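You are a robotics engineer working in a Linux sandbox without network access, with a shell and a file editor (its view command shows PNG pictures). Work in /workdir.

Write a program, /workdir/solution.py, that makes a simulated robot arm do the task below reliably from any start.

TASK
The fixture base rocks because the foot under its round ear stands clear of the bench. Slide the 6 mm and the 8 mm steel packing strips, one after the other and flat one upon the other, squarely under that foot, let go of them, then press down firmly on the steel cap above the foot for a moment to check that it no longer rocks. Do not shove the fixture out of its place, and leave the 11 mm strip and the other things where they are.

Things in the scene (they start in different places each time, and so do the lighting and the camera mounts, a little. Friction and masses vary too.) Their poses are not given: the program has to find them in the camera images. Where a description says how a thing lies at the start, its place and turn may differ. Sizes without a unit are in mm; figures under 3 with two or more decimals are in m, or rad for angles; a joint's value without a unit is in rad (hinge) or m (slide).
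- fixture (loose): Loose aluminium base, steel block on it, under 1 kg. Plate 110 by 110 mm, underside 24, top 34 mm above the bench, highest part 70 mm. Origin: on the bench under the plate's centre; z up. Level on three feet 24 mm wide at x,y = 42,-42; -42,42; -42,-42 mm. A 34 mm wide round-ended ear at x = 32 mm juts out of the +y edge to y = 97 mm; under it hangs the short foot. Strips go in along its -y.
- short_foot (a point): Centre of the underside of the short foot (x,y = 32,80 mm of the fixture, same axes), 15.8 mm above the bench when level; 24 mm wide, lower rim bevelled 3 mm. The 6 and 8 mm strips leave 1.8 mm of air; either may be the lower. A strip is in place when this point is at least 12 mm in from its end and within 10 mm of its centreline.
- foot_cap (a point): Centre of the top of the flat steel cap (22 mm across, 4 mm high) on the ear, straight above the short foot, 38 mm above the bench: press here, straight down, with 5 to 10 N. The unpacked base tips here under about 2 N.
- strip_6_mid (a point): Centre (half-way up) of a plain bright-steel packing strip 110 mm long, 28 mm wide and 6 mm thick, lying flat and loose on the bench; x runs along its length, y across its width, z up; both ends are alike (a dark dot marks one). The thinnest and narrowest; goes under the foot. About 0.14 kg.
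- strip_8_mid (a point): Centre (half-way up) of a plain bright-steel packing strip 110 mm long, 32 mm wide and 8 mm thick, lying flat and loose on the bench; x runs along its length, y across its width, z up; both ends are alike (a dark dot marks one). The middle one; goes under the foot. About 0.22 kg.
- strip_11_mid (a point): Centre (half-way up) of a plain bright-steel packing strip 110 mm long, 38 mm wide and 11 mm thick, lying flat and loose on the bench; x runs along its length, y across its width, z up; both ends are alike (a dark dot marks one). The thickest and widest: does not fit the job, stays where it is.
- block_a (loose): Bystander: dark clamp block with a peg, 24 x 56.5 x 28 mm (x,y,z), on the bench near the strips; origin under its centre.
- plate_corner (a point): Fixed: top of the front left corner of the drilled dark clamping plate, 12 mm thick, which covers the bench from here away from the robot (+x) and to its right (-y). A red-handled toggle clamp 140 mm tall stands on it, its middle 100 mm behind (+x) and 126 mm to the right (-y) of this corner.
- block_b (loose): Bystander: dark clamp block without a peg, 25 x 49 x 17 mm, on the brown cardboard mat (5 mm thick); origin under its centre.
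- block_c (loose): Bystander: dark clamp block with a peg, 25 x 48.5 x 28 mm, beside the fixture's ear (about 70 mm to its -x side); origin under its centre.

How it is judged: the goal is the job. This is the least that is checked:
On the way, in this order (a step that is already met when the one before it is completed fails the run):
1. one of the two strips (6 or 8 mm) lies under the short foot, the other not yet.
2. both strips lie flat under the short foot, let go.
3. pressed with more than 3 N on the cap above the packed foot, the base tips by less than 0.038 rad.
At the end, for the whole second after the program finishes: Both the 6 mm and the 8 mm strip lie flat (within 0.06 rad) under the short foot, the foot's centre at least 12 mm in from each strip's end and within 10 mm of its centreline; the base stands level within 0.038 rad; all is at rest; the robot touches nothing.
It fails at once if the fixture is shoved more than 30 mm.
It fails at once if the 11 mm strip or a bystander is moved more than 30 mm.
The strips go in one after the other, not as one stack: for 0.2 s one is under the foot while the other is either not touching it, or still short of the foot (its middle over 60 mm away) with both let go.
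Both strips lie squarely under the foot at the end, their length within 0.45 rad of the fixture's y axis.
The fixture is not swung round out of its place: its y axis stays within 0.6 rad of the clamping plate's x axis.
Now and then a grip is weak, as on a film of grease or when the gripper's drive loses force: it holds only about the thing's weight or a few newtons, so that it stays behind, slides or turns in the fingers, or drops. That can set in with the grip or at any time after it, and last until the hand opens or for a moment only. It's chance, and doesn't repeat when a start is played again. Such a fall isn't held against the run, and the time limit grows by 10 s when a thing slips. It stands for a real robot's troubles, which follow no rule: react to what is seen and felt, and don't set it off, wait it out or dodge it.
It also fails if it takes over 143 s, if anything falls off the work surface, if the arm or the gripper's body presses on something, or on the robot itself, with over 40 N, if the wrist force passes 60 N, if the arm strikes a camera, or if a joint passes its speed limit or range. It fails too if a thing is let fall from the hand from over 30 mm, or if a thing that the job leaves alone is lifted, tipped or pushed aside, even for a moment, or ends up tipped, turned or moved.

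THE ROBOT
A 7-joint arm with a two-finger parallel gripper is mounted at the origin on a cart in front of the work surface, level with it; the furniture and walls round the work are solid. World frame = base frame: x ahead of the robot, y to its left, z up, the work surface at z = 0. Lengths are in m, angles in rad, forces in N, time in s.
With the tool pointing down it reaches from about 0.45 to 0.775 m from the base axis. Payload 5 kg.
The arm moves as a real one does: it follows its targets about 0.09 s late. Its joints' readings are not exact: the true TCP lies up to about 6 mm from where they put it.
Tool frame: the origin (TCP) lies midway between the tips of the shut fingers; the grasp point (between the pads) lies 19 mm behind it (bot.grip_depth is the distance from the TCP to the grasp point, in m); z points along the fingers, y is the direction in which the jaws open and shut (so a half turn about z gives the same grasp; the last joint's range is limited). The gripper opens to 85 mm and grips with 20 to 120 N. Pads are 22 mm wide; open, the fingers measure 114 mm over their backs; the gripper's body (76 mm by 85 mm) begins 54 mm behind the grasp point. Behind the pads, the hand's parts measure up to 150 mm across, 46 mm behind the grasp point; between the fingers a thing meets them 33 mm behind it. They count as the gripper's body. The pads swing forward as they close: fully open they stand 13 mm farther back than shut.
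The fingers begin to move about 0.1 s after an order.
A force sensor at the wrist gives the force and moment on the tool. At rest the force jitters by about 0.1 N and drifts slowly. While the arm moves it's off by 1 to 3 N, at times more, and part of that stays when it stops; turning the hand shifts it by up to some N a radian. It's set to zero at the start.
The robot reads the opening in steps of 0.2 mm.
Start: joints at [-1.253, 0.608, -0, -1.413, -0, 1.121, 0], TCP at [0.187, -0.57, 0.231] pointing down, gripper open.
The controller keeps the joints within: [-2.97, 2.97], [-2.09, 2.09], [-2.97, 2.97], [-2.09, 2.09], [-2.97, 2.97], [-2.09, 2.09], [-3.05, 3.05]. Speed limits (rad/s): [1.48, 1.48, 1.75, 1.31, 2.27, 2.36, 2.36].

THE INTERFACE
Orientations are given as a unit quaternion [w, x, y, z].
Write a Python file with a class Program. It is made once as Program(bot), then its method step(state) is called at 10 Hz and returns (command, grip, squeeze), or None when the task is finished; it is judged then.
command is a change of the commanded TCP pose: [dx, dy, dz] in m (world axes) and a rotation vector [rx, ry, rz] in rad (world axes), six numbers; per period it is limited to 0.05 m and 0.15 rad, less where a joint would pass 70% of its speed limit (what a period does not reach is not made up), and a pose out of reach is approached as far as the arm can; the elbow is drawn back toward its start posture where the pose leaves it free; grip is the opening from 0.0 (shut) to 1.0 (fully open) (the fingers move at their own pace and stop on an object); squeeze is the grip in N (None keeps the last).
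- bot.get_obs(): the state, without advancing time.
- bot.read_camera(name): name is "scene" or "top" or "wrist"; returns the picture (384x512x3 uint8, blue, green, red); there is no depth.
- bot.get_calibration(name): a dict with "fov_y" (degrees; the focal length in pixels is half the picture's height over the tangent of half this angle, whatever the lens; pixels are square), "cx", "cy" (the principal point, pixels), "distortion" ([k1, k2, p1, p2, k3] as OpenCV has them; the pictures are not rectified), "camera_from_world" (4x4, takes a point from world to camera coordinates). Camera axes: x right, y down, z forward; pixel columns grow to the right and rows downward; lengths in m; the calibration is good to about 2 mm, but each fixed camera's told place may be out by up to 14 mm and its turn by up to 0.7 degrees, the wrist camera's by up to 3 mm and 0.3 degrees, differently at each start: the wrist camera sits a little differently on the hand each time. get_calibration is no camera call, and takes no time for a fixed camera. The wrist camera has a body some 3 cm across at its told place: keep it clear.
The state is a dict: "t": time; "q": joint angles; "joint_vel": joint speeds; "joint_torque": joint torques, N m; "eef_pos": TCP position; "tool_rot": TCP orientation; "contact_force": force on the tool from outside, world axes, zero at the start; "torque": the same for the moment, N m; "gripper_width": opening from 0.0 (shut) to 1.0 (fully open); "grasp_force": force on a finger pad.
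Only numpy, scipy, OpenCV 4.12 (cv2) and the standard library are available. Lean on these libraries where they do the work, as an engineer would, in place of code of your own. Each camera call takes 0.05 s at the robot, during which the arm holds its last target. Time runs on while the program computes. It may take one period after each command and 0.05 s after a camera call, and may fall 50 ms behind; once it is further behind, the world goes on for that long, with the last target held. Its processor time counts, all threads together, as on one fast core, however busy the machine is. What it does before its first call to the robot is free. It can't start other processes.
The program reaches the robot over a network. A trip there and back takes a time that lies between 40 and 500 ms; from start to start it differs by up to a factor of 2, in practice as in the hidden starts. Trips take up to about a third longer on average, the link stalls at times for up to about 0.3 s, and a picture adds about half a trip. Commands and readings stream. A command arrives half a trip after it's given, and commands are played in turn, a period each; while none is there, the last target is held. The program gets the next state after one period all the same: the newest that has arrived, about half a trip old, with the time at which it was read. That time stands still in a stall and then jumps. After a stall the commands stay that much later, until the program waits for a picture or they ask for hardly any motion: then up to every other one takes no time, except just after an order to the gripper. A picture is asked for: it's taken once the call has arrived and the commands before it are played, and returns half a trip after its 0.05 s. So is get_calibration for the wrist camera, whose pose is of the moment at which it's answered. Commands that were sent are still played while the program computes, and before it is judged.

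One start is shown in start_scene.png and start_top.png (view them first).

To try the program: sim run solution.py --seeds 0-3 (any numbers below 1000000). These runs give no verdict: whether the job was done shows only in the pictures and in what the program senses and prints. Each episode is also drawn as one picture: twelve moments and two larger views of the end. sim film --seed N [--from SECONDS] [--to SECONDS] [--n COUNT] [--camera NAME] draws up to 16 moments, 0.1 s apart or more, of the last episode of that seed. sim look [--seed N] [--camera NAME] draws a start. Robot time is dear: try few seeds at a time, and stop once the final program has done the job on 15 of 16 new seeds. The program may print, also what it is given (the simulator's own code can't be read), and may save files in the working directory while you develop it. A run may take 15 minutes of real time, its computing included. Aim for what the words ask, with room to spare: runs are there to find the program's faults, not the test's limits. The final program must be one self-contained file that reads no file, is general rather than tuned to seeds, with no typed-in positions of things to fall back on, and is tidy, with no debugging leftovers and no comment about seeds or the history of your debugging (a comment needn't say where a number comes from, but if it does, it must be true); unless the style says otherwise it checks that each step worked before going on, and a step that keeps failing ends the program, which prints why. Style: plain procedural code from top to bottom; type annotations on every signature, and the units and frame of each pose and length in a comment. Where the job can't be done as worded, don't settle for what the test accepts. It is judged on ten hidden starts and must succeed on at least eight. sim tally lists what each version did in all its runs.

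View /workdir/start_scene.png

View /workdir/start_top.png

```bash
cd /workdir; ls -la; sim --help; sim run --help; sim look --help; sim film --help; nproc; python3 -c "import matplotlib; print(matplotlib.__version__)"
```

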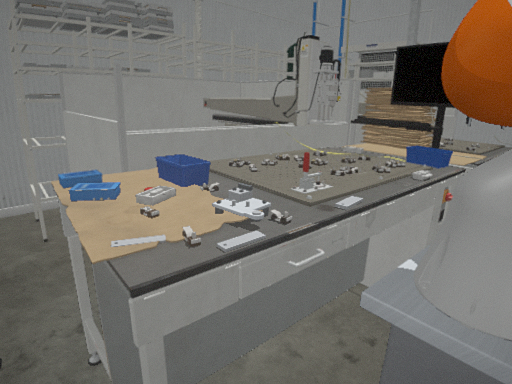

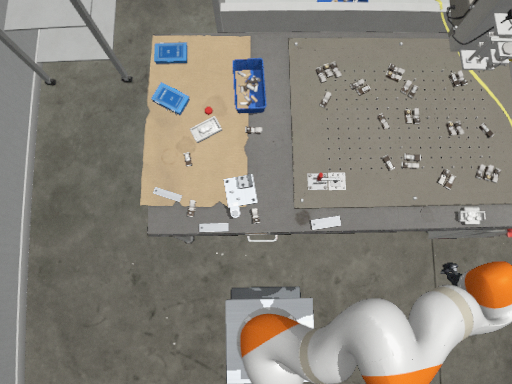

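```text
total 628
drwxr-xr-x  3 agent agent   4096 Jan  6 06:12 .
drwxr-xr-x 23 root  root    4096 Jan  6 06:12 ..
drwxr-xr-x  2 agent agent   4096 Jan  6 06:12 pics
-rw-r--r--  1 agent agent 330948 Jan  1  1970 start_scene.png
-rw-r--r--  1 agent agent 297022 Jan  1  1970 start_top.png
usage: sim [-h] {run,look,film,tally} ...

positional arguments:
  {run,look,film,tally}

options:
  -h, --help            show this help message and exit
usage: sim run [-h] [--seeds SEEDS] [--film] program

positional arguments:
  program

options:
  -h, --help     show this help message and exit
  --seeds SEEDS
  --film
usage: sim look [-h] [--seed SEED] [--camera CAMERA]

options:
  -h, --help       show this help message and exit
  --seed SEED
  --camera CAMERA
usage: sim film [-h] [--seed SEED] [--from START] [--to STOP] [--n N]
                [--camera CAMERA]

options:
  -h, --help       show this help message and exit
  --seed SEED
  --from START
  --to STOP
  --n N
  --camera CAMERA
4
Traceback (most recent call last):
  File "<string>", line 1, in <module>
    import matplotlib; print(matplotlib.__version__)
    ^^^^^^^^^^^^^^^^^
ModuleNotFoundError: No module named 'matplotlib'
```

```bash
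cd /workdir; for s in 1 2 3 4 5 6 7 8; do sim look --seed $s --camera top; done; sim look --seed 1 --camera wrist; ls pics; python3 -c "import cv2,scipy,numpy; print(cv2.__version__,scipy.__version__,numpy.__version__)"; sim tally
```

```text
picture: /workdir/pics/look_1.png
picture: /workdir/pics/look_2.png
picture: /workdir/pics/look_3.png
picture: /workdir/pics/look_4.png
picture: /workdir/pics/look_5.png
picture: /workdir/pics/look_6.png
picture: /workdir/pics/look_7.png
picture: /workdir/pics/look_8.png
picture: /workdir/pics/look_9.png
look_1.png
look_2.png
look_3.png
look_4.png
look_5.png
look_6.png
look_7.png
look_8.png
look_9.png
4.12.0 1.16.1 2.3.5
no runs yet
```

```bash
cd /workdir; python3 -c "
import cv2,numpy as np
ims=[cv2.imread(f'pics/look_{i}.png') for i in range(1,9)]
print(ims[0].shape)
c=[cv2.resize(i[130:260,120:380],None,fx=3,fy=3,interpolation=cv2.INTER_CUBIC) for i in ims]
cv2.imwrite('m.png',np.vstack([np.hstack(c[i:i+2]) for i in range(0,8,2)]))"
```

View /workdir/m.png

View /workdir/pics/look_9.png

```text
(384, 512, 3)
```

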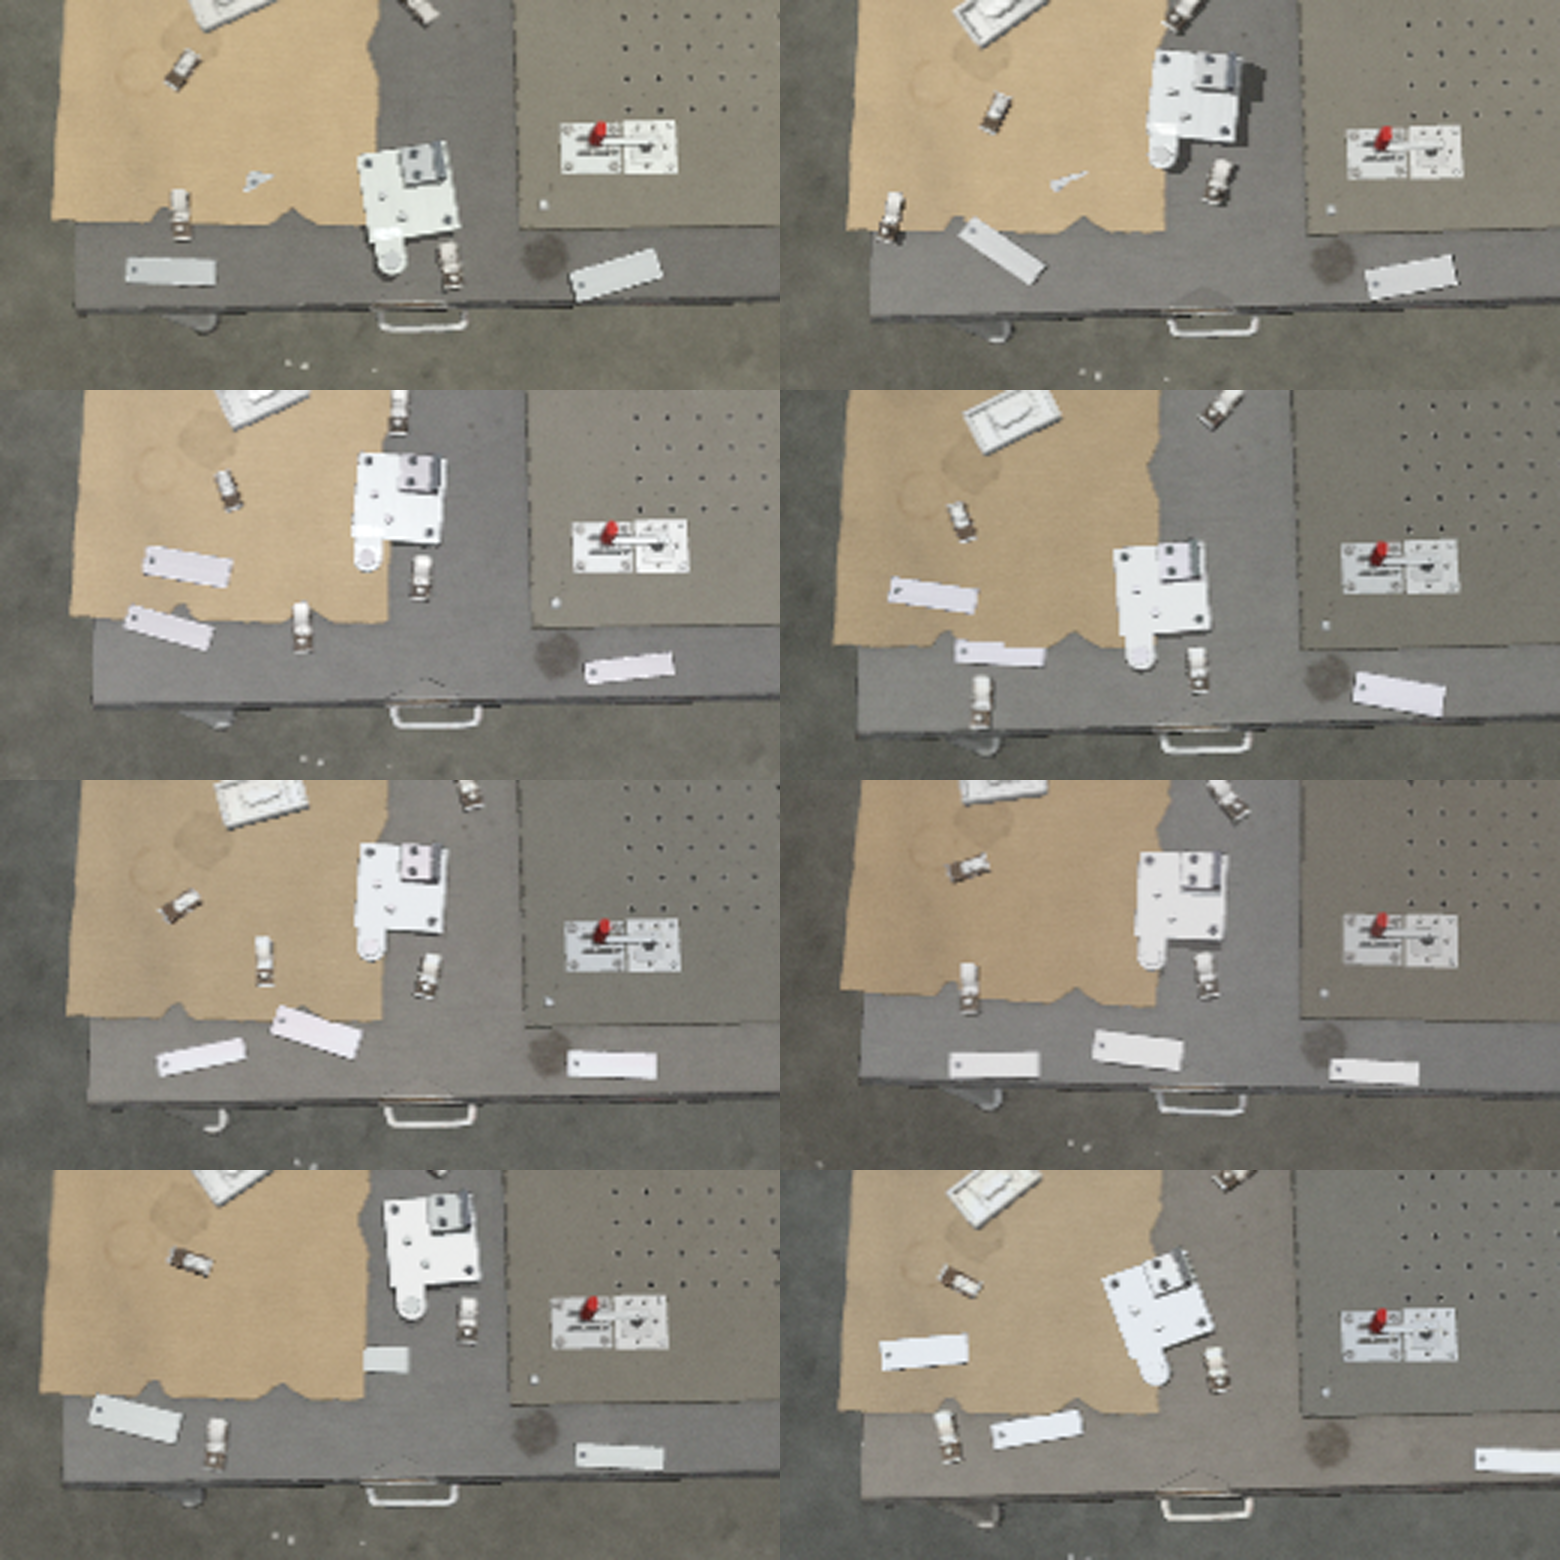

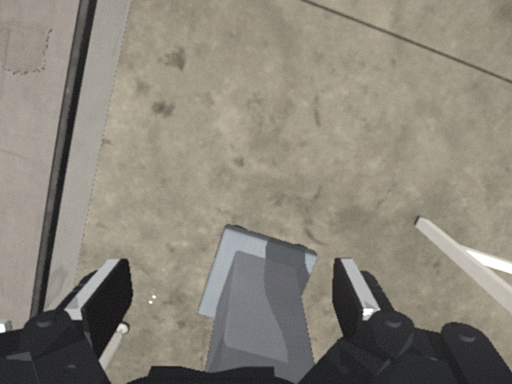

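```bash
cd /workdir; mkdir -p d; cat > explore.py <<'E'
import numpy as np, cv2, pickle, time
from scipy.spatial.transform import Rotation as R
def rot(q): return R.from_quat([q[1],q[2],q[3],q[0]])
class Program:
    def __init__(s,bot):
        s.bot=bot; s.g=s.run(); s.st=None; s.log=[]
    def step(s,st):
        s.st=st
        return next(s.g,None)
    def snap(s,n):
        im=s.bot.read_camera(n); c=s.bot.get_calibration(n); s.log.append((n,im,c,s.bot.get_obs()))
    def move(s,p,r,g=1.0):
        while True:
            d=p-s.p; w=(r*s.r.inv()).as_rotvec()
            k=max(np.linalg.norm(d)/0.03,np.linalg.norm(w)/0.09,1)
            s.p=s.p+d/k; s.r=R.from_rotvec(w/k)*s.r
            yield (list(d/k)+list(w/k),g,None)
            if k==1: break
        for i in range(8): yield ([0]*6,g,None)
        print(s.st['t'],p,s.st['eef_pos'],np.round(s.st['q'],2),s.st['contact_force'])
    def run(s):
        np.set_printoptions(precision=4,suppress=True)
        print(s.st, s.bot.grip_depth)
        s.p=np.array(s.st['eef_pos']); s.r=rot(s.st['tool_rot']); print(s.r.as_matrix())
        for n in ('top','scene','wrist'):
            s.snap(n); print(n,s.log[-1][2],s.st['t'],s.log[-1][3]['t'])
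        T=np.eye(4);T[:3,:3]=s.r.as_matrix();T[:3,3]=s.p
        print(np.linalg.inv(T)@np.linalg.inv(np.array(s.log[-1][2]['camera_from_world'])))
        r=R.from_matrix([[-1,0,0],[0,1,0],[0,0,-1]])
        yield from s.move(np.array([.45,-.3,.25]),R.from_rotvec([0,0,-.6])*r)
        for p in ([.5,-.2,.22],[.5,0.05,.22],[.5,.3,.22],[.5,.25,.1],[.5,.1,.12]):
            yield from s.move(np.array(p),r); s.snap('wrist')
        s.snap('top');s.snap('scene')
        pickle.dump(s.log,open(f'd/e_{int(time.time()*10)}.pkl','wb'))
E
sim run explore.py --seeds 1; ls d pics
```

```text
seed 1: ran (20.17 s)
  peaks (forces smoothed over 0.04 s; joint_speed as a share of its limit): {'wrist_N': 5.44, 'joint_speed': 0.7}
  printed:
    {'t': 0.0, 'q': array([-1.253 ,  0.6078,  0.    , -1.4132,  0.    ,  1.1206, -0.    ]), 'joint_vel': array([-0.0028, -0.0002,  0.0034,  0.0027,  0.002 ,  0.003 ,  0.0013]), 'joint_torque': array([ -0.0059, -58.5088,  -0.5005,  23.8558,  -0.6373,   0.0065,
             0.0061]), 'eef_pos': array([ 0.1875, -0.5699,  0.2313]), 'tool_rot': array([-0.    ,  0.8101, -0.5863, -0.    ]), 'contact_force': array([0., 0., 0.]), 'torque': array([ 0.0066, -0.0152,  0.0045]), 'grasp_force': 0.0, 'gripper_width': 1.0009953161592504} 0.0187
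    [[ 0.3125 -0.9499 -0.    ]
     [-0.9499 -0.3125  0.    ]
     [-0.     -0.     -1.    ]]
    top {'fov_y': 45.20136515694157, 'cx': 260.7966970168622, 'cy': 188.51966149865925, 'distortion': array([-0.1099,  0.    ,  0.    ,  0.    ,  0.    ]), 'camera_from_world': array([[-0.0188, -0.9998, -0.0039,  0.0469],
           [-0.9864,  0.0192, -0.1635,  0.5304],
           [ 0.1635,  0.0008, -0.9865,  1.6229],
           [ 0.    ,  0.    ,  0.    ,  1.    ]])} 0.0 0.35
    scene {'fov_y': 62.775206244044405, 'cx': 258.32451800023296, 'cy': 188.55332500113624, 'distortion': array([-0.0684,  0.    ,  0.    ,  0.    ,  0.    ]), 'camera_from_world': array([[-0.6682, -0.744 , -0.0084,  0.4196],
           [-0.2082,  0.1978, -0.9579,  0.153 ],
           [ 0.7143, -0.6383, -0.2871,  0.487 ],
           [ 0.    ,  0.    ,  0.    ,  1.    ]])} 0.0 0.9083
    wrist {'fov_y': 58.02518258467971, 'cx': 259.89575377250696, 'cy': 193.3458100025694, 'distortion': array([-0.0341,  0.    ,  0.    ,  0.    ,  0.    ]), 'camera_from_world': array([[-0.9499, -0.3126,  0.0003, -0.0103],
           [-0.2983,  0.9069,  0.2977,  0.535 ],
           [-0.0933,  0.2827, -0.9547,  0.5576],
           [ 0.    ,  0.    ,  0.    ,  1.    ]])} 0.0 1.775
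    [[ 0.0001 -0.9547 -0.2977  0.0768]
     [ 1.     -0.      0.0003  0.0102]
     [-0.0003 -0.2977  0.9547 -0.1418]
     [ 0.      0.      0.      1.    ]]
    5.4 [ 0.45 -0.3   0.25] [ 0.45 -0.3   0.25] [-0.36  0.48 -0.31 -1.59  0.16  1.09  3.03] [-0.8393  0.8664  0.3271]
    6.8667 [ 0.5  -0.2   0.22] [ 0.5  -0.2   0.22] [-0.3   0.49 -0.11 -1.63  0.06  1.02  2.71] [-0.7218  0.4789  0.0614]
    9.4917 [0.5  0.05 0.22] [0.5001 0.0238 0.2192] [ 0.32  0.44 -0.34 -1.75  0.17  0.99  3.05] [-0.8356  0.7453  0.0732]
    12.125 [0.5  0.3  0.22] [0.5    0.2369 0.2177] [ 1.13  0.8  -1.09 -1.58  0.74  1.23  3.05] [-0.5697 -0.0081 -0.251 ]
    14.3583 [0.5  0.25 0.1 ] [0.5    0.1869 0.0977] [ 0.99  0.9  -0.92 -1.71  0.85  0.99  2.87] [-0.9805  0.6137  0.3397]
    16.5917 [0.5  0.1  0.12] [0.5    0.0369 0.1177] [ 0.64  0.73 -0.76 -1.81  0.64  0.88  2.71] [-0.8801  0.6193  0.067 ]
seed 1 drawn, picture: /workdir/pics/film_1_1.png
1 run
d:
e_17992160636.pkl

pics:
film_1_1.png
look_1.png
look_2.png
look_3.png
look_4.png
look_5.png
look_6.png
look_7.png
look_8.png
look_9.png
```

```bash
cd /workdir; cat > show.py <<'E'
import pickle,sys,cv2,numpy as np,glob
L=pickle.load(open(sys.argv[1],'rb'))
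ims=[l[1] for l in L]
while len(ims)%3: ims.append(ims[0]*0)
cv2.imwrite('m.png',np.vstack([np.hstack(ims[i:i+3]) for i in range(0,len(ims),3)]))
E
python3 show.py d/e_*.pkl
```

View /workdir/m.png

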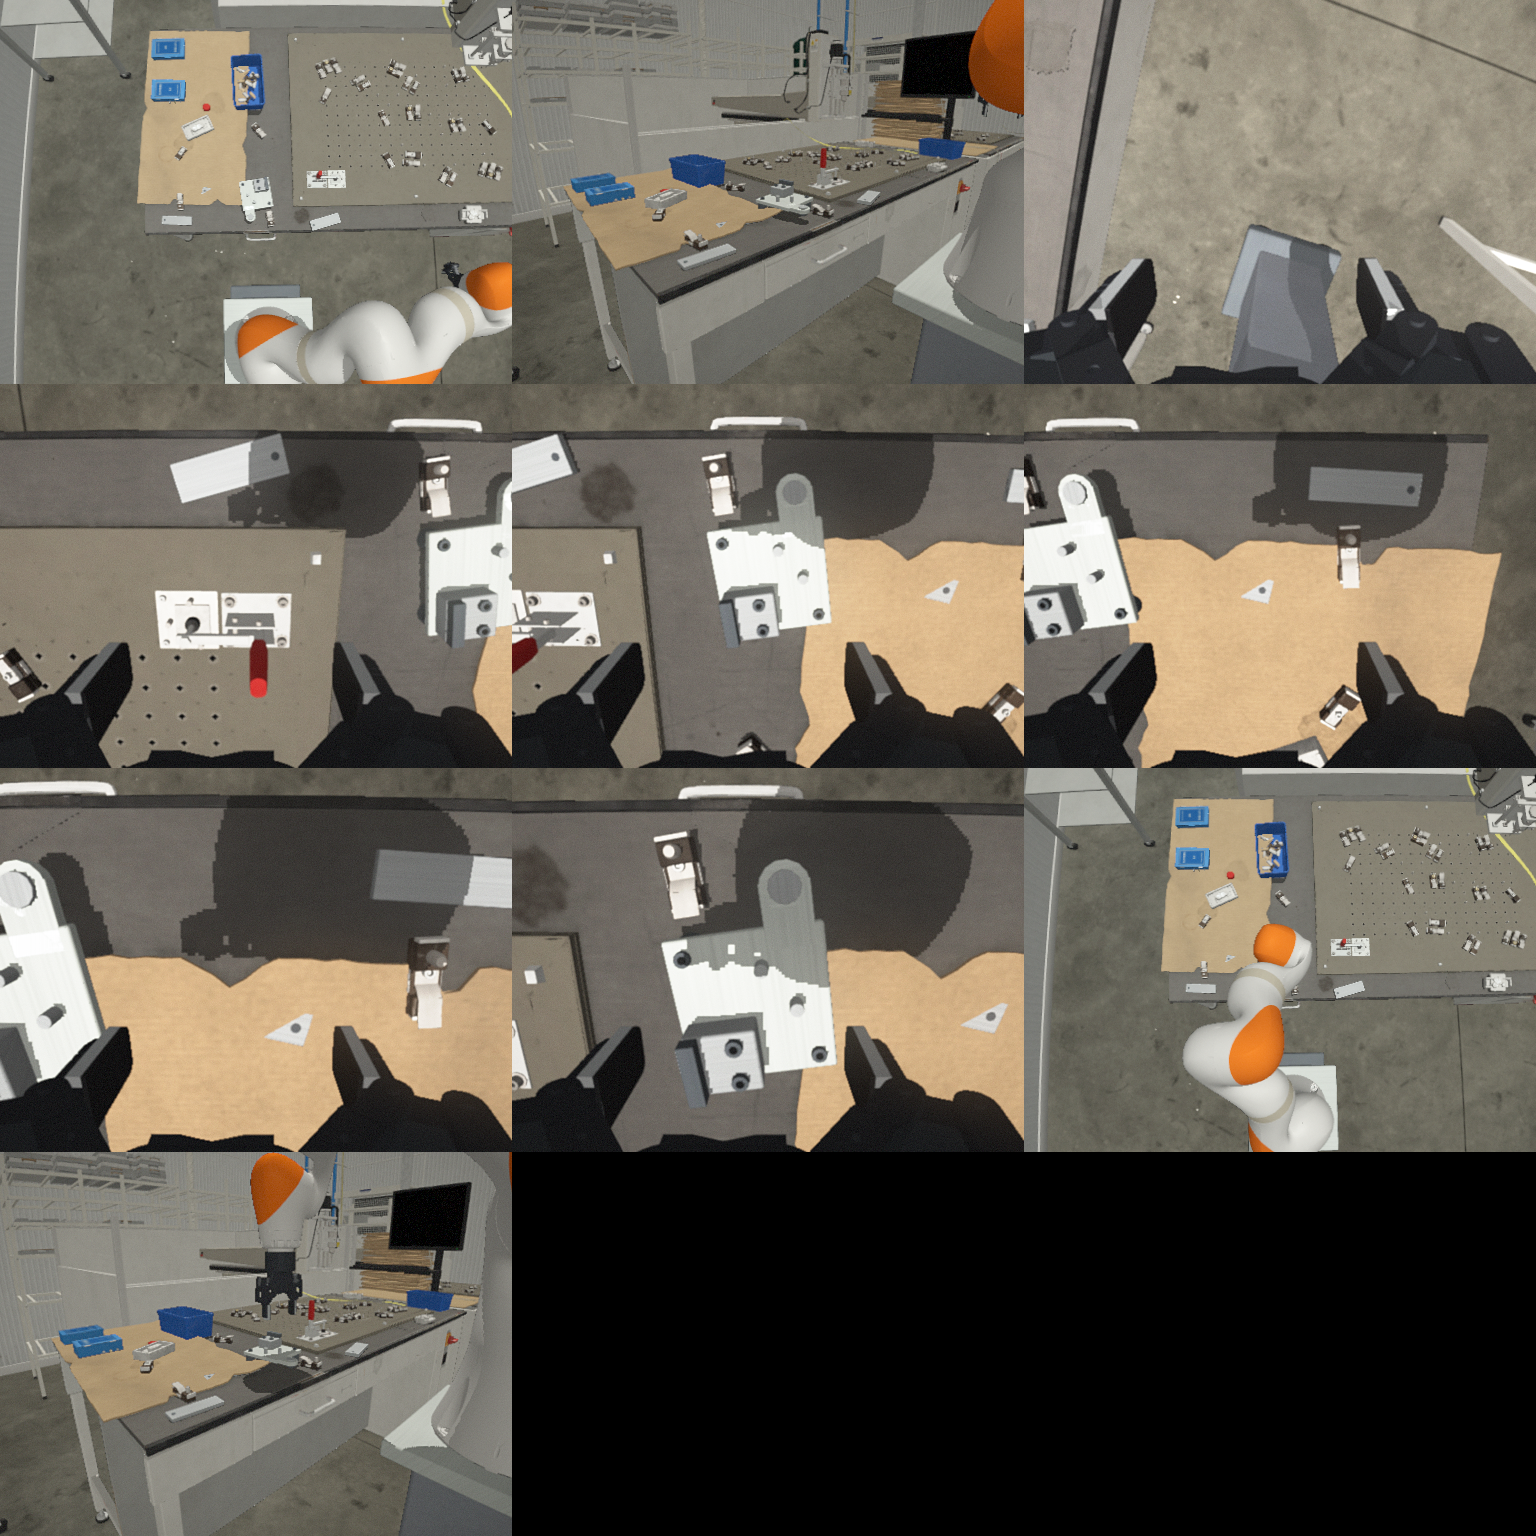

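```bash
cd /workdir; mkdir -p tops; for s in $(seq 0 47); do f=$(sim look --seed $s --camera top | awk '{print $2}'); mv $f tops/$s.png; done; python3 -c "
import cv2,numpy as np
for k in range(2):
  c=[]
  for i in range(24*k,24*k+24):
    a=cv2.resize(cv2.imread(f'tops/{i}.png')[135:245,130:390],None,fx=2,fy=2,interpolation=cv2.INTER_CUBIC); cv2.putText(a,str(i),(5,20),0,.7,(0,0,255),2); c.append(a)
  cv2.imwrite(f'm{k}.png',np.vstack([np.hstack(c[i:i+3]) for i in range(0,24,3)]))"
```

View /workdir/m0.png

View /workdir/m1.png

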